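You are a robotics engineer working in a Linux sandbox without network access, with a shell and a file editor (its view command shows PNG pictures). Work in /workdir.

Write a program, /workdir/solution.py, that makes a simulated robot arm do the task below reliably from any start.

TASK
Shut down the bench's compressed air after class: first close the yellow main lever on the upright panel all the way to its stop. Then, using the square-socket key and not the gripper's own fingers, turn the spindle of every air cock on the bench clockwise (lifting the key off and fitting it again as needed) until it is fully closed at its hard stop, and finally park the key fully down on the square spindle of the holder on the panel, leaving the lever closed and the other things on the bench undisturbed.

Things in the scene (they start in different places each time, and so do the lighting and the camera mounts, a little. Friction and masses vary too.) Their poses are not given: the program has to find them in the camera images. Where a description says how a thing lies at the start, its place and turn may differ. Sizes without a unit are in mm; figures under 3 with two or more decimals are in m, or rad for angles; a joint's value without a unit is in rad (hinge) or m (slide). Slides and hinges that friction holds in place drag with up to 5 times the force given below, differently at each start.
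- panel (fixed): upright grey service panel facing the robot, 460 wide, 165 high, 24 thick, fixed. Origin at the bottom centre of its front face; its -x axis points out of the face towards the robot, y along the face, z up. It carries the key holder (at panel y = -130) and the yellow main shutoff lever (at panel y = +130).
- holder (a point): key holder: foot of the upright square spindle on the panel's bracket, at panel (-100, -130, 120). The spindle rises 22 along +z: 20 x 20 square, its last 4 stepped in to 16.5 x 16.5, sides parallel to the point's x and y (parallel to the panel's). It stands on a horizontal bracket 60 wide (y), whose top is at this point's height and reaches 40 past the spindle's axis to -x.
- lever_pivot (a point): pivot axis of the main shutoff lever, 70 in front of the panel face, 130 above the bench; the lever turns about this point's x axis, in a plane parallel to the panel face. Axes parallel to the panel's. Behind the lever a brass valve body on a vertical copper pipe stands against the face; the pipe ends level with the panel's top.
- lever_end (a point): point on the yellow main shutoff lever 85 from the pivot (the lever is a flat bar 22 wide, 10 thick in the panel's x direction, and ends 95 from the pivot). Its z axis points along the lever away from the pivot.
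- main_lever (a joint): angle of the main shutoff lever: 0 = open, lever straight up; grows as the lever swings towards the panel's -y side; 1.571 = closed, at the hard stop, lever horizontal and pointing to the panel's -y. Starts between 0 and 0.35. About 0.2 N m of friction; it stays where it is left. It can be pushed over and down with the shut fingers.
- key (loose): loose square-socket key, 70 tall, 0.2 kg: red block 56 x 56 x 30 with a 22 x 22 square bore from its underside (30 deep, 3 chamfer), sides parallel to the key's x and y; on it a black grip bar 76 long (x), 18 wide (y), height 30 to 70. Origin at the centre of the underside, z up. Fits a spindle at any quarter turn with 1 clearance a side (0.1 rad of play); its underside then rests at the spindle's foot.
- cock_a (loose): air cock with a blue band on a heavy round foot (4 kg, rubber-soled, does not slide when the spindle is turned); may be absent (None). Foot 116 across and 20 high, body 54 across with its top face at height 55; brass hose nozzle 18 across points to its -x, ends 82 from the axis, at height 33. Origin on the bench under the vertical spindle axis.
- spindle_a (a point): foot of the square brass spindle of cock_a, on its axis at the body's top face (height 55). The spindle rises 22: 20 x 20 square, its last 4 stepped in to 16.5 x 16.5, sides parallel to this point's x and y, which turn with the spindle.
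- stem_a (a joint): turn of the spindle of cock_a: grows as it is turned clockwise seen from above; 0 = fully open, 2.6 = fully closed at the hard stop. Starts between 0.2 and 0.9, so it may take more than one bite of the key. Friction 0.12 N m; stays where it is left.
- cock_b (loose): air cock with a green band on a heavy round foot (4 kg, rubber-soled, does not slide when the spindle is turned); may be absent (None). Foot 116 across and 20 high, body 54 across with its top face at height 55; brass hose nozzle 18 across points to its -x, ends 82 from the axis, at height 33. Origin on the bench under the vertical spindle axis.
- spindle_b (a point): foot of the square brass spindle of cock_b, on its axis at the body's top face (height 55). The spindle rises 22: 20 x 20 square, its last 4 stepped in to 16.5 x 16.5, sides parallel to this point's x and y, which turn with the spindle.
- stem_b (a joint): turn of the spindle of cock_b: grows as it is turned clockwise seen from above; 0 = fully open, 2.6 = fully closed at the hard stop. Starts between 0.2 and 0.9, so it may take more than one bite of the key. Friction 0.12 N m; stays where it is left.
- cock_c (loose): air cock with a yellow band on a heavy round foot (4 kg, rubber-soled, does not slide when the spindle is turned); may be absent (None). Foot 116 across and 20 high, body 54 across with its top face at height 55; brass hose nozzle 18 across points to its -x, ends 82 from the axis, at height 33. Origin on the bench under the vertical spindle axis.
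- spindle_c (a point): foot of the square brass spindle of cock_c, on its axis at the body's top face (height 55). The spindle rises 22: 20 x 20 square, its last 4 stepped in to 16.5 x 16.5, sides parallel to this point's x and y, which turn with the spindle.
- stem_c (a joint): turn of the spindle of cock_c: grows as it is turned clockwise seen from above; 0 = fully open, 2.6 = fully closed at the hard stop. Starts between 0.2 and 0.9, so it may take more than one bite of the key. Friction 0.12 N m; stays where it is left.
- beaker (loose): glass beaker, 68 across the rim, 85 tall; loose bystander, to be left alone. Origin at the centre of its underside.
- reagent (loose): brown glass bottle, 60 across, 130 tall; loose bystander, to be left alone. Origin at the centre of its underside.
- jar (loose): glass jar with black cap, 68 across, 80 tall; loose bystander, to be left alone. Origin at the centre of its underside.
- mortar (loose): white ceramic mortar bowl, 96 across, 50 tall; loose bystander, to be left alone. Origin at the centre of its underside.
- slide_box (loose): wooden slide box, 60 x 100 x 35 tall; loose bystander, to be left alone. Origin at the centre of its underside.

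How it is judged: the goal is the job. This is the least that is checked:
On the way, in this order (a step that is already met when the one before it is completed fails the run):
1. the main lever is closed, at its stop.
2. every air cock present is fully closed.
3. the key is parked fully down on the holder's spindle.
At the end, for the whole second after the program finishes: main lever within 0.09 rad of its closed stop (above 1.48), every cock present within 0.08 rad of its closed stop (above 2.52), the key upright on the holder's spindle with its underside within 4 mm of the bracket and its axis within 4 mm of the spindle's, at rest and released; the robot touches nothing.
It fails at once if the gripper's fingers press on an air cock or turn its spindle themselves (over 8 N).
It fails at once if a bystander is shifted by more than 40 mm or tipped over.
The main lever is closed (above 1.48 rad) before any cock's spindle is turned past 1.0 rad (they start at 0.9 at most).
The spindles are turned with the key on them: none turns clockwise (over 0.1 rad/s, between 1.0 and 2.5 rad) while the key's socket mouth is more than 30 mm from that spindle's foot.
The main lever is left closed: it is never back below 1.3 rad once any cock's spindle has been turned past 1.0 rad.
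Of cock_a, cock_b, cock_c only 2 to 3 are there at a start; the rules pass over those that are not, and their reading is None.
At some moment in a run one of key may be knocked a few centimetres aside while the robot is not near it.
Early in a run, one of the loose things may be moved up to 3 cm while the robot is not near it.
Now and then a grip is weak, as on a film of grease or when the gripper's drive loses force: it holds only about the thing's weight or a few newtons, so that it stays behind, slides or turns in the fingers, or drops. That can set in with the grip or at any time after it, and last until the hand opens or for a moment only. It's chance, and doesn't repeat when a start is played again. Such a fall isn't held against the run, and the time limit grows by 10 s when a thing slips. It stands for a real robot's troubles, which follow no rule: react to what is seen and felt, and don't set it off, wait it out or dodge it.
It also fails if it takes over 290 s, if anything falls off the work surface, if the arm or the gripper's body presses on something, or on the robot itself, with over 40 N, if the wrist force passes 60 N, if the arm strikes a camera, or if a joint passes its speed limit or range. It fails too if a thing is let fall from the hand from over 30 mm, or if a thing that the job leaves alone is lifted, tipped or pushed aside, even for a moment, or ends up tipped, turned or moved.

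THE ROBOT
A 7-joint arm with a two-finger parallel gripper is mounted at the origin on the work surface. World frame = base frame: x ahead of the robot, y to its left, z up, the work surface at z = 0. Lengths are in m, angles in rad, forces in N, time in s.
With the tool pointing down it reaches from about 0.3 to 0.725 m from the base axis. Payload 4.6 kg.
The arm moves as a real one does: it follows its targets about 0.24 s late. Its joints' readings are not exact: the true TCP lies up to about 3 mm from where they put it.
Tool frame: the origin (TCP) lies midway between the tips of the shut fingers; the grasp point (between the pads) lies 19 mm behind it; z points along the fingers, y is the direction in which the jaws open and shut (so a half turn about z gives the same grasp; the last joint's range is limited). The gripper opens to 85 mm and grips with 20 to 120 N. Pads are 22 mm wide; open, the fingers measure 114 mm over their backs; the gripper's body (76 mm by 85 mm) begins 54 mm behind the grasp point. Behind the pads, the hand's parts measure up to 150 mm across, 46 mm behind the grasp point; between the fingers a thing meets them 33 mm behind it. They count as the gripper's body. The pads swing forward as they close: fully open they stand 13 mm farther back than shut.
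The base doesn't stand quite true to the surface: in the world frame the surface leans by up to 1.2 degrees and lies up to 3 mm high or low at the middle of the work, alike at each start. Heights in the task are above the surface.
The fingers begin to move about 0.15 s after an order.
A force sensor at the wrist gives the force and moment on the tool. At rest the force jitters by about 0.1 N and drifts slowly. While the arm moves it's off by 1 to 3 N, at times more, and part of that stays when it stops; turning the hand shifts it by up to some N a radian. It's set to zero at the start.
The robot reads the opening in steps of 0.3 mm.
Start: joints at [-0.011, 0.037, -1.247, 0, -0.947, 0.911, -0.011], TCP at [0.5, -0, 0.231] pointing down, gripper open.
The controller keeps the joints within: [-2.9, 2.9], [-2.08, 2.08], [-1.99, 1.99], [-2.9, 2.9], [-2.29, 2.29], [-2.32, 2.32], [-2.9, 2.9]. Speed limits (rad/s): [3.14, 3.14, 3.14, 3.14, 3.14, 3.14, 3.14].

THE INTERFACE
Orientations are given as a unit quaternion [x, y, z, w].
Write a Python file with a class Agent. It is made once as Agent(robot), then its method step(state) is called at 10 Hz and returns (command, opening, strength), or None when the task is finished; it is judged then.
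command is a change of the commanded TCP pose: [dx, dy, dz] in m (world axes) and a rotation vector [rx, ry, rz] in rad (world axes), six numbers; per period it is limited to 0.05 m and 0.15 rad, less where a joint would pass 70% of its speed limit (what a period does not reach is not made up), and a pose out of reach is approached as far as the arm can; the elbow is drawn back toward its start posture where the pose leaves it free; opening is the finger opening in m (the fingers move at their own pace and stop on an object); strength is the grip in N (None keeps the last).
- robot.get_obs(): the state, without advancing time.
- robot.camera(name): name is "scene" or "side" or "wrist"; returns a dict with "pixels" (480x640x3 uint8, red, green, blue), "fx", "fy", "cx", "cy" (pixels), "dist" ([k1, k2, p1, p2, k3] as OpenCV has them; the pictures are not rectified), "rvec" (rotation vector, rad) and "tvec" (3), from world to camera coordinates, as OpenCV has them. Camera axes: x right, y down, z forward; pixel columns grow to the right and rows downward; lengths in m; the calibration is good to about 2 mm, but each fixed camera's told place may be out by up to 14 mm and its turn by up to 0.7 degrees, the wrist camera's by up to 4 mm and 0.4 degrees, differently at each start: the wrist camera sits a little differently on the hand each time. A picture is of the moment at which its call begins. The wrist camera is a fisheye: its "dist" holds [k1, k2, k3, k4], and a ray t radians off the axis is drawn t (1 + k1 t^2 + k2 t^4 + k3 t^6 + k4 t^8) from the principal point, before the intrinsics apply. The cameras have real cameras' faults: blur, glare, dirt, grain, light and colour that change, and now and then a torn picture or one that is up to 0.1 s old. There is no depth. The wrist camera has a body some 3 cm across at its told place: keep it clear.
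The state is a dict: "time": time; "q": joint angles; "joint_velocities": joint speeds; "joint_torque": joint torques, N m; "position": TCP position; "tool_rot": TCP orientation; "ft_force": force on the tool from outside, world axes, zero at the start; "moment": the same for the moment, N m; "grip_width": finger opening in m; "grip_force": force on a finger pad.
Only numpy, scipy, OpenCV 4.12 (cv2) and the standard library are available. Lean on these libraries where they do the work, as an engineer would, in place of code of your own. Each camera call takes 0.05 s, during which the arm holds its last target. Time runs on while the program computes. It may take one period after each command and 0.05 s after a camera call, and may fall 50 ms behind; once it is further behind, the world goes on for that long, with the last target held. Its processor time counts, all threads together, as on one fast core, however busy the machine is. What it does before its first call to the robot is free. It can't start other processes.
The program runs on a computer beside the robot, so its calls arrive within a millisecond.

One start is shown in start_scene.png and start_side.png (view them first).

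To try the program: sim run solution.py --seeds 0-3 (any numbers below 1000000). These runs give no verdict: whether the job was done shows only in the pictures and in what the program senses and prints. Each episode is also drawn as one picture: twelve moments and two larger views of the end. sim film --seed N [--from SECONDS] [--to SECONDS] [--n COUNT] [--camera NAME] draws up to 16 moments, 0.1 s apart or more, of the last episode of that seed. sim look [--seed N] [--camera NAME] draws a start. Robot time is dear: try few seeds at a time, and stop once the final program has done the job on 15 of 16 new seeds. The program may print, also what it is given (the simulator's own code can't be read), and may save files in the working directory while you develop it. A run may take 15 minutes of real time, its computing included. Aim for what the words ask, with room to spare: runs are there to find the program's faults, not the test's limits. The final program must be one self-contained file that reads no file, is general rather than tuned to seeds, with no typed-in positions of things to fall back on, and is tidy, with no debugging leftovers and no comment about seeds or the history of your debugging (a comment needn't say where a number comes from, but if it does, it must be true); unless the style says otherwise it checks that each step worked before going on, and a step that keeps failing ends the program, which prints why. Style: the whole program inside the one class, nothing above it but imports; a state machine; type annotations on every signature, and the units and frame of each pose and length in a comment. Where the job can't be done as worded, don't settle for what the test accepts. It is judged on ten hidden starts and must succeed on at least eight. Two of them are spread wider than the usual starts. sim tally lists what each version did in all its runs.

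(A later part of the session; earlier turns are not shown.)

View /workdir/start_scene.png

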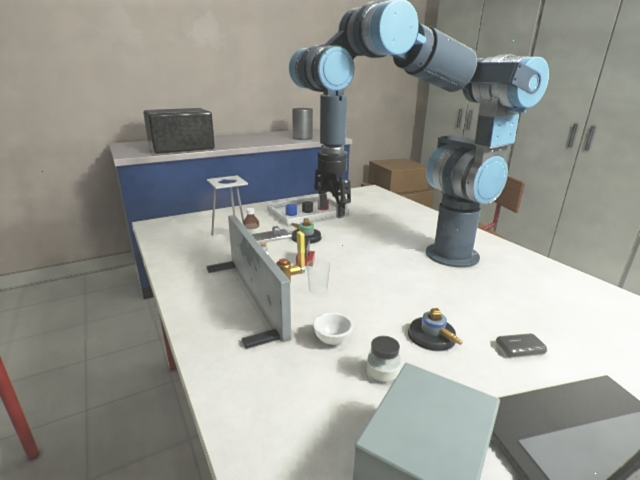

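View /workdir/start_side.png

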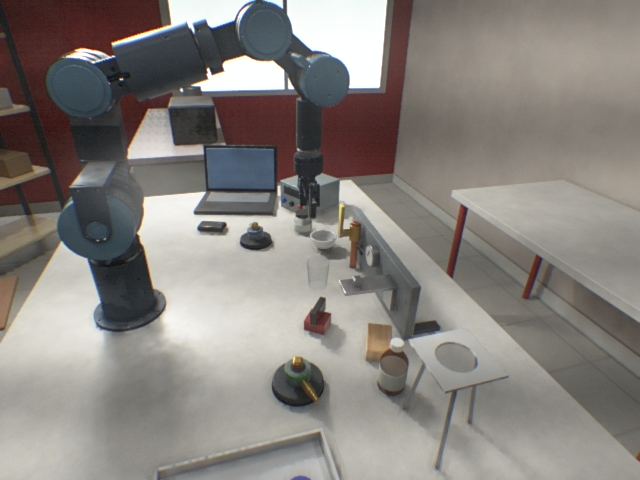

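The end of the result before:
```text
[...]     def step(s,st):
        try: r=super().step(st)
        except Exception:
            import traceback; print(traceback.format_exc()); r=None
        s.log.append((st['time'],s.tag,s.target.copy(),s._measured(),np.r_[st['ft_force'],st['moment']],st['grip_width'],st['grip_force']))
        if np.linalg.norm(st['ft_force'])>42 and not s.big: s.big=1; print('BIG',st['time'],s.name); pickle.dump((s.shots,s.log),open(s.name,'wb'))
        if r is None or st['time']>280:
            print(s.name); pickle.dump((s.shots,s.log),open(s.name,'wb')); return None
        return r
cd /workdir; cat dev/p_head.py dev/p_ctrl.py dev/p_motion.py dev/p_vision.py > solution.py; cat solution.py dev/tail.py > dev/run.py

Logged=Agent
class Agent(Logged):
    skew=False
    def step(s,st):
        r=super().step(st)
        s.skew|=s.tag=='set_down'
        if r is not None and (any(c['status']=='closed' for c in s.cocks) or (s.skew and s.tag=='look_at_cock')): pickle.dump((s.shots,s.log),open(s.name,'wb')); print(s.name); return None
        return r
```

```bash
cd /workdir && grep -n "def _grasp_key" -A130 dev/p_ctrl.py; grep -n "def _key_still_there" -A30 dev/p_ctrl.py; grep -n "def _measure_key" -A45 dev/p_ctrl.py
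```

```bash
cd /workdir && cat dev/p_vision.py
```

```bash
cd /workdir && cat dev/run.py dev/stoptail.py > dev/stop.py && sim run dev/stop.py --seeds 227 2>&1 | tail -30
```

```text
119:    def _grasp_key(self) -> Generator:
120-        """Take the key by its bar and lift it; a skew grasp only serves to move it into the open."""
121-        plan = self._plan_grasp()
122-        if plan is None:
123-            raise RuntimeError("the hand cannot get at the key without hitting something")
124-        self.opening = plan["opening"]
125-        *way_in, hand = plan["way_in"]
126-        speed = 0.11 if plan["plain"] else 0.05
127-        self.lever_in_doubt |= not plan["plain"]
128-        yield from self._travel(way_in[0], way_in[0][2])
129-        self.bump = None
130-        if not (yield from self._follow(way_in, speed)):
131-            self._note_bump()
132-            self._fault("the way to the key was not free")
133-            return "find_key"
134-        still = yield from self._key_still_there()
135-        if still is False or not (yield from self._follow([hand], 0.03 if still else 0.007)):
136-            self._note_bump()
137-            yield from self._follow(way_in[::-1], speed)
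138-            self._fault("the key has moved" if still is False else "the way to the key was not free")
139-            return "find_key"
140-        yield from self._close_fingers(self.FIRM_GRIP if plan["plain"] else self.SOFT_GRIP)
141-        self.grip, self.carrying, self.felt = plan["grip"], True, self.felt[:0]
142-        self.grip_seen = self._held_key((yield from self._look()))[1]
143-        yield from self._draw_off(plan["way_out"][0][2])
144-        given_way = self.target - plan["way_out"][0]
145-        if not (yield from self._follow([pose + given_way for pose in plan["way_out"]], speed)):
146-            yield from self._release(plan["opening"])
147-            yield from self._follow(way_in[::-1], speed)
148-            self._fault("the key caught on something on its way up")
149-            return "find_key"
150-        if not plan["plain"] and not self._empty():
151-            return "set_down"
152-        return self._grip_trouble((yield from self._look())) or "choose"
153-
154-    def _grip_trouble(self, view: dict) -> str | None:
155-        """The state that mends the grip, if the key is not in the hand as it was grasped."""
156-        if self._empty():
157-            self._fault("the key left the hand")
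158-            return "find_key"
159-        support, seen = self._held_key(view)
160-        if self._holding() and support > 0.45 and (abs(seen - self.grip_seen) < [0.003, 0.003, 0.005, 0.11]).all():
161-            return None
162-        self._fault("the grip is weak or the key shifted in it")
163-        self.grip[2] = min(self.grip[2], seen[2]) if support > 0.45 else -0.07
164-        return "set_down"
165-
166-    def _set_down(self) -> Generator:
167-        """Stand the key on a free part of the bench and let go, so that it can be grasped afresh."""
168-        hand = self._plan_put(0.01 - self.grip[2], self.target[4], 0.0)
169-        yield from self._travel(hand, self.CARRY)
170-        if not self._empty() and (yield from self._move(hand, 0.08)):
171-            self._zero_force()
172-            yield from self._lower(0.036, hand[2] - 0.002)
173-        if not self._empty():
174-            self.key = np.r_[self._place(hand, self.grip)[:2], 0.0, hand[3], 0.0]
175-        yield from self._release()
176-        return "find_key"
177-
178-    def _choose(self) -> Generator:
179-        """Go on with the nearest cock that is still open, or park the key when there is none."""
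180-        yield
181-        waiting = [cock for cock in self.cocks if cock["status"] == "open"]
182-        if not waiting:
183-            return "park_key"
184-        self.cock = waiting[np.argmin([np.linalg.norm(cock["pose"][:2] - self.target[:2]) for cock in waiting])]
185-        return "look_at_cock"
186-
187-    def _look_at_cock(self) -> Generator:
188-        """Measure the cock and its spindle; note it as closed, or plan the next bite."""
189-        cock = self.cock
190-        yaw = self.target[3] if cock["bites"] else self._yaw_range(cock["pose"], 1.2)[1]
191-        support, pose, view = yield from self._measure_cock(cock["pose"], self.CARRY, yaw)
192-        if support > 0.5:
193-            cock["pose"] = pose
194-        short = self.STEM_STOP - pose[4] if support > 0.5 else np.inf
195-        if cock["stops"] >= 2 or short < (0.05 if cock["stops"] else 0.015):
196-            cock["status"] = "closed"
197-            self.faults.clear()
198-            self._report(f"cock closed: stop felt {cock['stops']} time(s), stem seen at {pose[4]:.2f} rad")
199-        trouble = self._grip_trouble(view)
200-        if trouble or cock["status"] == "closed":
201-            return trouble or "choose"
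202-        self.bite, self.tow = self._plan_bite(cock["pose"]), None
203-        if self.bite is None:
204-            return "make_room"
205-        if support <= 0.5:
206-            self._fault("a cock is not clearly seen")
207-            return "look_at_cock"
208-        return "fit_key"
209-
210-    def _make_room(self) -> Generator:
211-        """Choose how to slide a cock clear that stands too close to the bracket or the lever to be turned."""
212-        yield
213-        slides = self._plan_slides(self.cock["pose"])
214-        self.push = self._plan_push(self.cock["pose"], slides)
215-        tow = None if self.push else self._plan_tow(self.cock["pose"], slides)
216-        if not (tow or self.push):
217-            self.cock["status"] = "blocked"
218-            return "choose"
219-        self._fault("a cock stands too close to the panel's fittings for the key and is slid clear")
220-        if self.push:
221-            return "push_cock"
222-        self.bite, self.tow = (tow[0], tow[0]), tow[1]
223-        return "fit_key"
224-
225-    def _tow_cock(self) -> Generator:
226-        """Slide the cock clear by the key on its spindle, then take the key off."""
227-        start = self._measured()
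228-        self.target[2] = start[2] + 0.0015
229-        periods = round(np.linalg.norm(self.tow) / 0.001)
230-        for _ in range(periods):
231-            if np.linalg.norm(self._force()) > 42.0 or not self._holding():
232-                break
233-            self.target[:3] += self.tow / periods
234-            yield
235-        for _ in range(12):
236-            self._comply()
237-            yield
238-        self.cock["pose"][:2] += (self._measured() - start)[:2]
239-        yield from self._leave_cock()
240-        return "look_at_cock"
241-
242-    def _push_cock(self) -> Generator:
243-        """Slide the cock clear by pushing its body with the key's block."""
244-        plan = self.push
245-        start, end = plan["way_in"][-1], plan["end"]
246-        length = np.linalg.norm(end - start)
247-        yield from self._travel(plan["way_in"][0], self.CARRY)
248-        if (yield from self._follow(plan["way_in"], 0.05)):
249-            self._zero_force()
409:    def _key_still_there(self) -> Generator:
410-        """A last look before the fingers go around the key: True, False, or None if something hides it."""
411-        view = yield from self._look()
412-        if self._behind_panel(self._edges(self.key_kind, self.key)[:, 0], self._eye(view)).mean() > 0.3:
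413-            return None
414-        support, key = self._fit([view], [(self.key_kind, self.key, (0.01, 0.01, 0, 0.1, 0))], (4, 3, 2))[0]
415-        if support > 0.45 and np.linalg.norm(key[:2] - self.key[:2]) < 0.005:
416-            return True
417-        missed_before = any(np.linalg.norm(place - self.key[:2]) < 0.004 for place in self.missed)
418-        self.missed.append(self.key[:2].copy())
419-        return None if missed_before else False
420-
421-    def _locate_key(self, views: list[dict], heights: tuple) -> tuple[float, str, np.ndarray]:
422-        """Support, kind and pose of the key: standing at about one of the heights (m, bench frame), or toppled."""
423-        fits = [self._fit(views, [("key", self._search_key(views, height), (0.01, 0.01, 0.005, 0.1, 0))],
424-                          (6, 4, 3, 2, 2))[0] for height in heights]
425-        support, key = fits[np.argmax([fit[0] for fit in fits])]
426-        if support < 0.65:
427-            fallen = self._search_fallen_key(views)
428-            if fallen[0] > 0.65:
429-                return fallen
430-        level = heights[np.argmin(abs(np.array(heights) - key[2]))]
431-        if abs(key[2] - level) < 0.011:
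432-            key[2] = level
433-            support, key = self._fit(views[-1:], [("key", key, (0.005, 0.005, 0, 0.1, 0))], (2, 2))[0]
434-        return support, "key", key
435-
436-    # ------------------------------------------------------------------ clearance planning
437-
438-    def _panel_points(self) -> np.ndarray:
439-        """Points (m, bench frame) on the faces of the panel and its fittings, the lever being closed."""
400:    def _measure_key(self, near: np.ndarray) -> Generator:
401-        """Look at the key from two places about a pose; gives support, kind and pose."""
402-        height = self.LOW if near[2] < 0.1 else self.CARRY
403-        offset = [-0.08, 0.0, 0.0] if np.linalg.norm(near[:2]) > 0.45 else [0.0, -0.08 * np.sign(near[1]), 0.0]
404-        aside = self._place(np.r_[near[:3], self.panel[3]], np.array(offset))
405-        views = [(yield from self._look_from_above(aside, height, self.target[3])),
406-                 (yield from self._look_from_above(near, height, self.target[3]))]
407-        return self._locate_key(views, (0.0, near[2]) if near[2] > 0.04 else (0.0,))
408-
409-    def _key_still_there(self) -> Generator:
410-        """A last look before the fingers go around the key: True, False, or None if something hides it."""
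411-        view = yield from self._look()
412-        if self._behind_panel(self._edges(self.key_kind, self.key)[:, 0], self._eye(view)).mean() > 0.3:
413-            return None
414-        support, key = self._fit([view], [(self.key_kind, self.key, (0.01, 0.01, 0, 0.1, 0))], (4, 3, 2))[0]
415-        if support > 0.45 and np.linalg.norm(key[:2] - self.key[:2]) < 0.005:
416-            return True
417-        missed_before = any(np.linalg.norm(place - self.key[:2]) < 0.004 for place in self.missed)
418-        self.missed.append(self.key[:2].copy())
419-        return None if missed_before else False
420-
421-    def _locate_key(self, views: list[dict], heights: tuple) -> tuple[float, str, np.ndarray]:
422-        """Support, kind and pose of the key: standing at about one of the heights (m, bench frame), or toppled."""
423-        fits = [self._fit(views, [("key", self._search_key(views, height), (0.01, 0.01, 0.005, 0.1, 0))],
424-                          (6, 4, 3, 2, 2))[0] for height in heights]
425-        support, key = fits[np.argmax([fit[0] for fit in fits])]
426-        if support < 0.65:
427-            fallen = self._search_fallen_key(views)
428-            if fallen[0] > 0.65:
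429-                return fallen
430-        level = heights[np.argmin(abs(np.array(heights) - key[2]))]
431-        if abs(key[2] - level) < 0.011:
432-            key[2] = level
433-            support, key = self._fit(views[-1:], [("key", key, (0.005, 0.005, 0, 0.1, 0))], (2, 2))[0]
434-        return support, "key", key
435-
436-    # ------------------------------------------------------------------ clearance planning
437-
438-    def _panel_points(self) -> np.ndarray:
439-        """Points (m, bench frame) on the faces of the panel and its fittings, the lever being closed."""
440-        clouds = []
441-        for box in (self.SLAB, self.BRACKET, self.CLOSED_LEVER, *self.FITTINGS):
442-            limits = np.reshape(box, (3, 2))
443-            axes = [np.linspace(low, high, int(np.ceil((high - low) / 0.006)) + 1) for low, high in limits]
444-            points = np.stack(np.meshgrid(*axes), -1).reshape(-1, 3)
445-            clouds.append(points[np.isclose(points[..., None], limits).any((1, 2)) & (points[:, 2] > 0.022)])
```

```text
    # ------------------------------------------------------------------ geometry

    @staticmethod
    def _rot(axis: str, angle: float) -> np.ndarray:
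        """Matrix of a turn by angle (rad) about axis 'x', 'y' or 'z'."""
        return cv2.Rodrigues(np.eye(3)["xyz".index(axis)] * angle)[0]

    @staticmethod
    def _wrap(angle: float, period: float) -> float:
        """The angle (rad) brought into -period/2 .. period/2."""
        return (angle + period / 2) % period - period / 2

    def _place(self, pose: np.ndarray, points: np.ndarray) -> np.ndarray:
        """Points (m) from the frame of a thing or hand at pose into the bench frame."""
        return points @ self._rot("z", pose[3]).T + pose[:3]

    @staticmethod
    def _bench(calib: np.ndarray) -> tuple[np.ndarray, np.ndarray]:
        """Rotation and shift (m) that take bench coordinates into world coordinates."""
        rot = cv2.Rodrigues(np.array([calib[6], calib[7], 0.0]))[0]
        middle = np.array([0.5, 0.0, 0.0])
        return rot, middle - rot @ middle + [0.0, 0.0, calib[8]]

    @staticmethod
    def _box_edges(box: tuple, step: float, top_only: bool = False) -> np.ndarray:
        """Samples every step (m) along a box's edges, each (point, one face normal, the other)."""
        limits, axes, samples = np.reshape(box, (3, 2)), np.eye(3), []
        for along, i, j in ((0, 1, 2), (1, 0, 2)) if top_only else ((0, 1, 2), (1, 0, 2), (2, 0, 1)):
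            length = limits[along, 1] - limits[along, 0]
            count = max(2, round(length / step))
            for side_i in (0, 1):
                for side_j in (1,) if j == 2 else (0, 1):
                    for part in (np.arange(count) + 1) / (count + 1):
                        point = (axes[along] * (limits[along, 0] + part * length)
                                 + axes[i] * limits[i, side_i] + axes[j] * limits[j, side_j])
                        samples.append([point, axes[i] * (2 * side_i - 1), axes[j] * (2 * side_j - 1)])
        return np.array(samples)

    @staticmethod
    def _rim_edges(radius: float, height: float, count: int, up: float) -> np.ndarray:
        """Samples along the top (up = 1) or bottom (up = -1) rim of an upright cylinder, in m."""
        angles = np.arange(count) * 2 * np.pi / count
        outward = np.c_[np.cos(angles), np.sin(angles), np.zeros(count)]
        return np.stack([outward * radius + [0, 0, height], outward, np.tile([0, 0, up], (count, 1))], 1)

    def _build_models(self) -> dict[str, dict[str, np.ndarray]]:
        """Edge models in the things' own frames (m): the fixed edges, and those moved by the joint."""
        shoulder = self._box_edges((-0.01, 0.01, -0.01, 0.01, 0.0, 0.018), 0.004, True)
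        rest = np.zeros((2, 3))
        bracket = self._box_edges(self.BRACKET, 0.006, True)
        key = np.concatenate([self._box_edges(box, 0.005) for box in (self.KEY_BLOCK, self.KEY_BAR)])
        underside = self._box_edges((*self.KEY_BLOCK[:4], -0.03, 0.0), 0.005, True) * [1, 1, -1]
        fallen = {"fixed": np.zeros((0, 3, 3)), "moving": np.concatenate([key, underside])}
        return {
            "key": {"fixed": np.zeros((0, 3, 3)), "moving": key}, "key_on_side": fallen, "key_on_end": fallen,
            "panel": {"fixed": np.concatenate([self._box_edges(self.SLAB, 0.012, True), bracket]),
                      "moving": self._box_edges(self.LEVER, 0.008)},
            "holder": {"fixed": np.concatenate([bracket - np.vstack([self.HOLDER, rest]), shoulder]),
                       "moving": np.zeros((0, 3, 3))},
            "cock": {"fixed": np.concatenate([self._rim_edges(0.056, 0.0153, 48, 1.0),
                                              self._rim_edges(0.0577, 0.0025, 48, -1.0),
                                              self._rim_edges(0.029, 0.0513, 32, 1.0)]),
                     "moving": shoulder + np.vstack([[0, 0, 0.055], rest])},
        }

    def _joint(self, kind: str, angle: float) -> tuple[np.ndarray, np.ndarray]:
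        """Rotation and shift (m) of a thing's moving part in the thing's frame, at angle (rad)."""
        if kind == "panel":
            return self._rot("x", angle), self.PIVOT
        if kind == "key":
            rot, grasp = self._rot("y", angle), np.array([0.0, 0.0, 0.055])
            return rot, grasp - rot @ grasp
        if kind in ("key_on_side", "key_on_end"):
            rot = self._rot("y", angle) @ self._rot("z", self.QUARTER * (kind == "key_on_side"))
            return rot, -rot @ [0.0, 0.0, self.KEY_BLOCK[5] / 2]
        return self._rot("z", -angle), np.zeros(3)

    def _edges(self, kind: str, pose: np.ndarray) -> np.ndarray:
        """Edge samples of a thing at pose, in the bench frame (m)."""
        rot, shift = self._joint(kind, pose[4])
        moving = self.models[kind]["moving"] @ rot.T
        moving[:, 0] += shift
        edges = np.concatenate([self.models[kind]["fixed"], moving]) @ self._rot("z", pose[3]).T
        edges[:, 0] += pose[:3]
        return edges

    # ------------------------------------------------------------------ camera

    def _make_view(self, shot: dict, pixels: np.ndarray) -> dict:
        """A wrist picture, white-balanced on the bench top, with its colour maps and told pose."""
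        image = cv2.GaussianBlur(pixels.astype(np.float32), (0, 0), 0.6)
        patch = image[90:270:4, 170:470:4].reshape(-1, 3)
        level = patch.sum(1)
        image /= np.maximum(np.median(patch[level >= np.median(level)], 0), 1.0)
        red, green, blue = cv2.split(image)
        total = red + green + blue + 0.2
        usable = np.zeros(image.shape[:2], np.float32)
        cv2.circle(usable, (round(shot["cx"]), round(shot["cy"])), 270, 1.0, -1)
        usable[268:] = 0.0  # the hand fills the picture's lower part
        return {"image": image, "usable": usable, "log": np.log(total),
                "red": np.clip((red - green - np.maximum(green - blue, 0)) / total / 0.2, 0, 1),
                "yellow": np.clip((np.minimum(red, green) - blue) / total / 0.12, 0, 1),
                "rot": cv2.Rodrigues(np.asarray(shot["rvec"], float))[0], "shift": np.ravel(shot["tvec"]),
                "focal": np.array([shot["fx"], shot["fy"]]), "centre": np.array([shot["cx"], shot["cy"]]),
                "dist": np.ravel(shot["dist"])}

    def _camera(self, view: dict, calib: np.ndarray) -> tuple[np.ndarray, np.ndarray]:
        """Rotation and shift (m) from bench coordinates into the view's true camera coordinates."""
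        bench_rot, bench_shift = self._bench(calib)
        mount = cv2.Rodrigues(calib[3:6].copy())[0]
        return mount @ view["rot"] @ bench_rot, mount @ (view["rot"] @ bench_shift + view["shift"]) + calib[:3]

    def _eye(self, view: dict) -> np.ndarray:
        """Where the view's camera stood (m, bench frame)."""
        rot, shift = self._camera(view, self.calib)
        return -rot.T @ shift

    def _project(self, view: dict, points: np.ndarray, calib: np.ndarray | None = None) -> np.ndarray:
        """Pixels (column, row) of bench-frame points (m) in a fisheye view."""
        rot, shift = self._camera(view, self.calib if calib is None else calib)
        local = points @ rot.T + shift
        off_axis = np.hypot(local[..., 0], local[..., 1]) + 1e-9
        angle = np.arctan2(off_axis, local[..., 2])
        drawn = angle * np.polyval([*view["dist"][::-1], 1.0], angle * angle)
        return local[..., :2] * (drawn / off_axis)[..., None] * view["focal"] + view["centre"]

    @staticmethod
    def _sample(image: np.ndarray, pixels: np.ndarray) -> np.ndarray:
        """Interpolated image values at an (n, 2) or (n, m, 2) array of pixels."""
        grid = pixels.astype(np.float32)
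        if grid.ndim == 2:
            return cv2.remap(image, grid[None], None, cv2.INTER_LINEAR)[0]
        return cv2.remap(image, grid, None, cv2.INTER_LINEAR)

    def _behind_panel(self, points: np.ndarray, eye: np.ndarray) -> np.ndarray:
        """Which bench-frame points (m) the panel, its bracket or the closed lever hides from an eye (m) above."""
        rot = self._rot("z", self.panel[3])
        local, eye = (points - self.panel[:3]) @ rot, (eye - self.panel[:3]) @ rot
        hidden = (local[..., 0] > -0.01) & (abs(local[..., 1]) < self.SLAB[3])
        for (x0, x1, y0, y1, underside, top), rim in ((self.BRACKET, 0.003), (self.CLOSED_LEVER, 0.007)):
            rise = ((underside + top) / 2 - local[..., 2]) / (eye[2] - local[..., 2])
            x, y = (local[..., axis] + (eye[axis] - local[..., axis]) * rise for axis in (0, 1))
            hidden |= (local[..., 2] < underside) & (x > x0 - rim) & (x < x1 + rim) & (y > y0 - rim) & (y < y1 + rim)
        return hidden

    def _colour(self, views: list[dict], name: str, points: np.ndarray) -> np.ndarray:
        """How 'red' or 'yellow' (0..1) the views show each row of an (n, m, 3) array of bench points (m)."""
        total, weight = np.zeros(len(points)), np.full(len(points), 3.0)
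        for view in views:
            pixels = self._project(view, points)
            usable = self._sample(view["usable"], pixels)
            if points[..., 2].max() < self.BRACKET[4]:
                usable = usable * ~self._behind_panel(points, self._eye(view))
            total += (self._sample(view[name], pixels) * usable).sum(1)
            weight += usable.sum(1)
        return total / weight

    # ------------------------------------------------------------------ coarse search

    def _map_places(self) -> np.ndarray:
        """Bench x + iy (m) of every map cell."""
        rows, cols = np.indices(self.MAP_SHAPE)
        return self.MAP_ORIGIN + (rows + 1j * cols) * self.CELL

    def _top_maps(self, views: list[dict], height: float) -> dict[str, np.ndarray]:
        """The views fused into top-down maps of the plane at height (m) above the bench.

        'slope' is the direction in which brightness grows, as a complex number; 'edge' is its
        square, which does not tell the bright side from the dark one; 'faint' is the same for the
        weak edges of glass.
        """
        places = self._map_places()
        points = np.dstack([places.real, places.imag, np.full(self.MAP_SHAPE, height)])
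        maps, weights = dict.fromkeys(("slope", "edge", "faint", "red", "yellow"), 0.0), 0.1
        for view in views:
            pixels, ray = self._project(view, points), points - self._eye(view)
            weight = self._sample(view["usable"], pixels) * (ray[..., 2] ** 2 / (ray ** 2).sum(2)) ** 2
            if height < self.BRACKET[4]:
                weight = weight * ~self._behind_panel(points, self._eye(view))
            along_x, along_y = np.gradient(cv2.GaussianBlur(self._sample(view["log"], pixels), (0, 0), 1.0))
            gradient, power = along_x + 1j * along_y, along_x ** 2 + along_y ** 2
            slope = gradient / np.sqrt(power + 0.03 ** 2)
            layers = {"slope": slope, "edge": slope ** 2,
                      "faint": gradient ** 2 / (power + 0.004 ** 2) / (1 + power / 0.1 ** 2),
                      "red": self._sample(view["red"], pixels), "yellow": self._sample(view["yellow"], pixels)}
            maps = {name: maps[name] + weight * layer for name, layer in layers.items()}
            weights = weights + weight
        return {name: (layer / weights).astype(np.complex64) for name, layer in maps.items()}

    def _correlate(self, layers: list[tuple], yaws: np.ndarray) -> tuple[np.ndarray, np.ndarray]:
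        """Best score and its yaw (rad) for a template's origin in every map cell.

        A layer is (map, template points as x + iy in m, their weights, how many times the
        weights turn when the template turns once).
        """
        spectra = [fft.fft2(layer[0]) for layer in layers]
        best, best_yaw = np.full(self.MAP_SHAPE, -np.inf), np.zeros(self.MAP_SHAPE)
        for yaw in yaws:
            total = 0.0
            for spectrum, (_, points, weights, order) in zip(spectra, layers):
                cells = points * np.exp(1j * yaw) / self.CELL
                kernel = np.zeros(self.MAP_SHAPE, np.complex64)
                np.add.at(kernel, (np.rint(cells.real).astype(int), np.rint(cells.imag).astype(int)),
                          weights * np.exp(1j * order * yaw) / len(points))
                total = total + spectrum * fft.fft2(kernel).conj()
            score = fft.ifft2(total).real
            best_yaw[score > best] = yaw
            best = np.maximum(best, score)
        return best, best_yaw

    def _peaks(self, score: np.ndarray, yaw: np.ndarray, reach: float, count: int) -> list[tuple[float, np.ndarray]]:
        """The highest separate peaks within reach (m) of the base axis, as (score, pose)."""
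        places = self._map_places()
        peak = (score == ndimage.maximum_filter(score, 41)) & (abs(places) > 0.26) & (abs(places) < reach)
        found = [(float(value), np.array([place.real, place.imag, 0.0, angle, 0.0]))
                 for value, place, angle in zip(score[peak], places[peak], yaw[peak])]
        return [found[index] for index in np.argsort(-score[peak])[:count]]

    def _outline(self, maps: dict, box: tuple, weight: float) -> tuple:
        """Template layer for the outline of a box's top face."""
        edges = self._box_edges(box, 0.004, True)
        return (maps["edge"], edges[:, 0] @ [1, 1j, 0], weight * (edges[:, 1] @ [1, 1j, 0]) ** 2, 2)

    @staticmethod
    def _patch(x0: float, x1: float, y0: float, y1: float) -> np.ndarray:
        """Points (x + iy, m) that fill a rectangle."""
        return (np.arange(x0, x1, 0.002)[:, None] + 1j * np.arange(y0, y1, 0.002)).ravel()

    def _search_panel(self, views: list[dict]) -> np.ndarray:
        """Rough pose of the panel, from its top face, bracket and brass valve."""
        top, shelf = self._top_maps(views, 0.165), self._top_maps(views, 0.125)
        layers = [self._outline(top, self.SLAB, 1.0), self._outline(shelf, self.BRACKET, 1.0),
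                  (shelf["yellow"], self._patch(-0.074, -0.01, 0.12, 0.14), 0.5, 0)]
        pose = self._peaks(*self._correlate(layers, np.arange(-0.5, 0.5, 0.02)), 0.9, 1)[0][1]
        pose[4] = self._lever_angle(views, pose)
        return pose

    def _lever_angle(self, views: list[dict], panel: np.ndarray) -> float:
        """The lever angle (rad) at which the views show most yellow along the lever."""
        angles = np.arange(-0.1, 1.75, 0.02)
        bar = np.array([[0.0, y, z] for y in (-0.009, 0.0, 0.009) for z in np.arange(0.04, 0.095, 0.005)])
        points = np.array([self._place(panel, bar @ self._rot("x", angle).T + self.PIVOT) for angle in angles])
        return float(angles[np.argmax(ndimage.gaussian_filter1d(self._colour(views, "yellow", points), 3))])

    def _search_cocks(self, views: list[dict]) -> list[tuple[float, np.ndarray]]:
        """Scores and rough poses of the likeliest cocks: a dark round foot under a brass spindle."""
        foot, body, top = (self._top_maps(views, height) for height in (0.014, 0.052, 0.072))
        circle = np.exp(2j * np.pi * np.arange(96) / 96)
        layers = [(foot["slope"], 0.058 * circle, circle, 1), (body["edge"], 0.029 * circle, 0.5 * circle ** 2, 2),
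                  (top["yellow"], self._patch(-0.007, 0.008, -0.007, 0.008), 0.5, 0),
                  (top["yellow"], 0.036 * circle, -0.5, 0)]
        return self._peaks(*self._correlate(layers, np.zeros(1)), 0.76, 6)

    def _search_bystanders(self, views: list[dict]) -> np.ndarray:
        """Points (m, bench frame) on those of the five bystanders that are seen."""
        maps = {height: self._top_maps(views, height) for height in (0.003, 0.035, 0.05, 0.079, 0.085, 0.126)}
        circle = np.exp(2j * np.pi * np.arange(64) / 64)
        box = (-0.03, 0.03, -0.05, 0.05, 0.0, 0.035)

        def rim(radius: float, height: float, weight: float, name: str = "edge") -> tuple:
            """Template layer for a circular rim of radius (m) at height (m above the bench)."""
            return maps[height][name], radius * circle, weight * circle ** 2, 2

        # Each is (template, least score, profile as (radius, height) in m); the slide box has no profile.
        bottle = ([(maps[0.126]["slope"], 0.015 * circle, -circle, 1), (maps[0.085]["slope"], 0.03 * circle, circle, 1),
                   (maps[0.085]["red"], 0.024 * circle, 1.0, 0), (maps[0.085]["red"], 0.004 * circle, -0.5, 0)],
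                  0.95, ((0.03, 0.03), (0.03, 0.06), (0.03, 0.09), (0.022, 0.105), (0.015, 0.118), (0.015, 0.13)))
        slide_box = ([self._outline(maps[0.035], box, 1.0),
                      (maps[0.035]["yellow"], self._patch(-0.028, 0.029, -0.048, 0.049), 1.0, 0)], 0.85, ())
        mortar = ([rim(0.047, 0.05, 1.0), rim(0.041, 0.05, 0.5)], 0.6, ((0.04, 0.025), (0.048, 0.05)))
        jar = ([rim(0.032, 0.079, 1.0), rim(0.033, 0.003, 0.5)], 0.55, ((0.034, 0.03), (0.034, 0.055), (0.034, 0.08)))
        beaker = ([rim(0.0335, 0.085, 1.0, "faint"), rim(0.0265, 0.003, 1.0, "faint")],
                  0.45, ((0.03, 0.03), (0.032, 0.06), (0.034, 0.085)))
        taken = [(cock["pose"], 0.084) for cock in self.cocks] + [(self.key, 0.056)]
        clouds = [np.zeros((0, 3))]
        for layers, least, profile in (bottle, slide_box, mortar, jar, beaker):
            score, yaw = self._correlate(layers, np.zeros(1) if profile else np.arange(0, np.pi, 0.15))
            for other, distance in taken:
                score[abs(self._map_places() - complex(*other[:2])) < distance] = -1.0
            value, pose = self._peaks(score, yaw, 0.85, 1)[0]
            if value > least:
                taken.append((pose, 0.06))
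                rims = [self._rim_edges(radius, height, 36, 1.0) for radius, height in profile]
                clouds.append(self._place(pose, np.concatenate(rims or [self._box_edges(box, 0.006, True)])[:, 0]))
        return np.concatenate(clouds)

    def _search_key(self, views: list[dict], height: float) -> np.ndarray:
        """Rough pose of the key standing upright with its underside at height (m)."""
        block, bar = self._top_maps(views, height + 0.027), self._top_maps(views, height + 0.068)
        strip = self._patch(-0.026, 0.027, 0.012, 0.027)
        layers = [(block["red"], np.r_[strip, -strip], 1.5, 0),
                  (bar["red"], self._patch(-0.036, 0.037, -0.007, 0.008), -0.7, 0),
                  self._outline(block, self.KEY_BLOCK, 0.5), self._outline(bar, self.KEY_BAR, 0.5)]
        pose = self._peaks(*self._correlate(layers, np.arange(0, np.pi, 0.1)), 0.76, 1)[0][1]
        pose[2] = height
        return pose

    def _search_fallen_key(self, views: list[dict]) -> tuple[float, str, np.ndarray]:
        """Support, kind and pose of the key if it lies toppled: its ways of resting are tried at the reddest spot."""
        guesses = []
        for kind, tilt in self.FALLEN:
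            height = self._rest_height(kind, tilt)
            red = self._top_maps(views, height)["red"].real
            spot = self._peaks(ndimage.gaussian_filter(red, 5.0), np.zeros(self.MAP_SHAPE), 0.8, 1)[0][1]
            weight = red ** 2 * (abs(self._map_places() - complex(*spot[:2])) < 0.055) + 1e-12
            middle = np.average(self._map_places(), weights=weight)
            poses = [np.array([middle.real, middle.imag, height, yaw, tilt]) for yaw in np.arange(0, 2 * np.pi, 0.2)]
            matches = [[self._match(view, kind, pose, 4) for view in views] for pose in poses]
            scores = [sum((match["weight"] / (1 + match["offset"] ** 2 / 4)).sum() for match in row) for row in matches]
            guesses += [(kind, poses[index]) for index in np.argsort(scores)[-2:]]
        fits = [self._fit(views, [(kind, pose, (0.01, 0.01, 0.003, 0.2, 0.05))], (6, 4, 3, 2))[0]
                for kind, pose in guesses]
        best = np.argmax([support for support, _ in fits])
        return fits[best][0], guesses[best][0], fits[best][1]

    def _rest_height(self, kind: str, tilt: float) -> float:
        """Height (m) of the middle of the key's block when the key touches the bench at tilt (rad)."""
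        return float(-self._edges(kind, np.array([0.0, 0.0, 0.0, 0.0, tilt]))[:, 0, 2].min())

    # ------------------------------------------------------------------ fine fit

    def _visible(self, kind: str, pose: np.ndarray, edges: np.ndarray, eye: np.ndarray) -> np.ndarray:
        """Which of a thing's edge samples can be seen from eye (m, bench frame)."""
        rays = eye - edges[:, 0]
        facing = np.einsum("nij,nj->ni", edges[:, 1:], rays) > 0
        seen = facing.any(1)
        if kind == "cock":  # of the foot only the outline counts
            seen[:96] &= ~facing[:96].all(1)
        if kind.startswith("key"):  # the block and the bar hide parts of each other
            rot, shift = self._joint(kind, pose[4])
            turn = self._rot("z", pose[3])
            start, ray = ((edges[:, 0] - pose[:3]) @ turn - shift) @ rot, rays @ turn @ rot + 1e-9
            for box in (self.KEY_BLOCK, self.KEY_BAR):
                cuts = (np.reshape(box, (3, 2)) - start[..., None]) / ray[..., None]
                enter, leave = cuts.min(2).max(1), cuts.max(2).min(1)
                seen &= leave < np.maximum(enter, 0.0) + 0.005
        if kind not in ("panel", "holder"):
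            seen &= ~self._behind_panel(edges[:, 0], eye)
        return seen

    def _match(self, view: dict, kind: str, pose: np.ndarray, span: float) -> dict[str, np.ndarray]:
        """For a thing's visible edge samples, the picture's edges within span pixels across them."""
        edges = self._edges(kind, pose)
        pixels = self._project(view, edges[:, 0])
        along = self._project(view, edges[:, 0] + 0.001 * np.cross(edges[:, 1], edges[:, 2])) - pixels
        length = np.linalg.norm(along, axis=1)
        index = np.flatnonzero(self._visible(kind, pose, edges, self._eye(view)) & (length > 0.25)
                               & (self._sample(view["usable"], pixels) > 0.99))
        if not len(index):
            return {"index": index, "offset": np.zeros(0), "weight": np.zeros(0)}
        pixels, along = pixels[index], along[index] / length[index, None]
        across = along[:, ::-1] * [1, -1]
        steps = np.arange(-span - 1, span + 1.1, 0.5)
        line = pixels[:, None] + steps[:, None] * across[:, None]
        profile = sum(self._sample(view["image"], line + shift * along[:, None]) for shift in (-1, 0, 1)) / 3
        change = np.linalg.norm(profile[:, 2:] - profile[:, :-2], axis=2) / np.sqrt(profile[:, 1:-1].sum(2) + 0.3)
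        steps, middle = steps[2:-2], change[:, 1:-1]
        is_peak = (middle >= change[:, :-2]) & (middle > change[:, 2:])
        best = np.argmax(is_peak * np.sqrt(middle) * np.exp(-0.5 * (steps / span) ** 2), 1)
        rows = np.arange(len(index))
        before, at, after = change[rows, best], change[rows, best + 1], change[rows, best + 2]
        offset = steps[best] + np.clip(0.25 * (after - before) / (2 * at - before - after + 1e-6), -0.5, 0.5)
        return {"index": index, "across": across, "offset": offset, "pixels": pixels + offset[:, None] * across,
                "weight": is_peak[rows, best] * at ** 2 / (at ** 2 + 0.04 ** 2)}

    def _fit(self, views: list[dict], things: list[tuple[str, np.ndarray, tuple]], spans: tuple,
             calibrate: bool = False) -> list[tuple[float, np.ndarray]]:
        """Fit things (kind, pose, sigma) to the views' edges; gives each one's (support 0..1, pose).

        sigma is how far each element of the pose may be out (m, rad); spans are the search
        widths (pixels) of the rounds. With calibrate, self.calib is fitted along with them.
        """
        kinds, size = [thing[0] for thing in things], 5 * len(things)
        prior = np.concatenate([thing[1] for thing in things] + [self.calib])
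        scale = np.concatenate([thing[2] for thing in things] + [self.CALIB_SIGMA * calibrate])
        free = np.flatnonzero(scale)

        def unpack(moves: np.ndarray) -> tuple[np.ndarray, np.ndarray]:
            """The poses and the calibration, for moves from the prior in units of sigma."""
            values = prior.copy()
            values[free] += moves * scale[free]
            return values[:size].reshape(-1, 5), values[size:]

        def residuals(moves: np.ndarray, matches: list[list[dict]], soft: float) -> np.ndarray:
            """Edge errors (pixels, softened beyond soft), then the moves themselves as the prior's pull."""
            poses, calib = unpack(moves)
            points = [self._edges(kind, pose)[:, 0] for kind, pose in zip(kinds, poses)]
            errors = [((self._project(view, edge[match["index"]], calib) - match["pixels"]) * match["across"]).sum(1)
                      * match["weight"] for edge, row in zip(points, matches)
                      for view, match in zip(views, row) if len(match["index"])]
            errors = np.concatenate(errors + [np.zeros(0)])
            return np.r_[np.sign(errors) * soft * np.sqrt(np.log1p((errors / soft) ** 2)), moves]

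        def match_all(moves: np.ndarray, span: float) -> list[list[dict]]:
            """Matches of every thing in every view, within span (pixels)."""
            poses, self.calib = unpack(moves)
            return [[self._match(view, kind, pose, span) for view in views] for kind, pose in zip(kinds, poses)]

        moves = np.zeros(len(free))
        for span in spans:
            moves = least_squares(residuals, moves, args=(match_all(moves, span), span / 3), max_nfev=4).x
        support = [np.concatenate([match["weight"] * (abs(match["offset"]) < 1.0) for match in row] + [[0.0]]).mean()
                   for row in match_all(moves, 2.0)]
        return list(zip(support, unpack(moves)[0]))

    def _nozzle_yaw(self, views: list[dict], cock: np.ndarray) -> float:
        """Yaw (rad, bench frame) of a cock, whose brass nozzle points to its -x."""
        yaws = np.arange(0, 2 * np.pi, 0.02)
        nozzle = np.array([[-x, y, 0.034] for x in np.arange(0.04, 0.078, 0.004) for y in (-0.004, 0.0, 0.004)])
        points = np.array([self._place(np.r_[cock[:3], yaw], nozzle) for yaw in yaws])
        return float(yaws[np.argmax(ndimage.gaussian_filter1d(self._colour(views, "yellow", points), 4, mode="wrap"))])

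    def _spindle_yaw(self, view: dict, cock: np.ndarray) -> float:
        """Yaw (rad, bench frame, up to quarter turns) of a spindle: bright brass corners on a dark ground."""
        angles = np.arange(64) * 2 * np.pi / 64
        rings = np.array([np.c_[radius * np.cos(angles), radius * np.sin(angles), np.full(64, 0.073)]
                          for radius in (0.010, 0.011, 0.012, 0.013)])
        brass = self._sample(view["image"], self._project(view, rings + cock[:3])) @ [1.0, 0.3, -0.9]
        return float(np.angle((brass * np.exp(4j * angles)).sum()) / 4 - np.pi / 4)

    def _held_key(self, view: dict) -> tuple[float, np.ndarray]:
        """Support, and the held key's socket mouth from the TCP (m, along the key's axes) and its pitch (rad)."""
        hand = self._measured()
        guess = np.r_[self._place(hand, self.grip), hand[3], 0.0]
        support, pose = self._fit([view], [("key", guess, (0.005, 0.005, 0.005, 0, 0.1))], (6, 4, 3, 2, 2))[0]
        mouth = (pose[:3] - hand[:3]) @ self._rot("z", hand[3]) + self._joint("key", pose[4])[1]
        return support, np.r_[mouth, pose[4]]
```

```text
seed 227: stopped at 38.89 s: the force at the wrist passed 60 N (38.89 s, 2.52 s of it while the program computed)
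  peaks (forces smoothed over 0.04 s; joint_speed as a share of its limit): {'wrist_N': 60.86, 'joint_speed': 0.49}
  printed:
    0 survey -> close_lever [0.653  0.0331 0.     0.0325 0.2676] calib [ 0.0028  0.0011 -0.0005 -0.0001 -0.0014  0.0018 -0.0032 -0.0006  0.0008] cocks [[-0.246, -0.219], [-0.274, 0.261], [-0.328, -0.433]]
    29 s: lever closed: stop felt, seen at 1.58 rad; 3 cocks to close
    14 close_lever -> find_key 1.582
    29 find_key -> grasp_key [0.4737 0.01   0.     1.3956 0.    ] (0.95, 'key', array([0.4737, 0.01  , 0.    , 1.3956, 0.    ]))
    BIG 38.825 /workdir/data/r_224633086178.pkl
seed 227 drawn, picture: /workdir/pics/film_104_227.png
1 run
```

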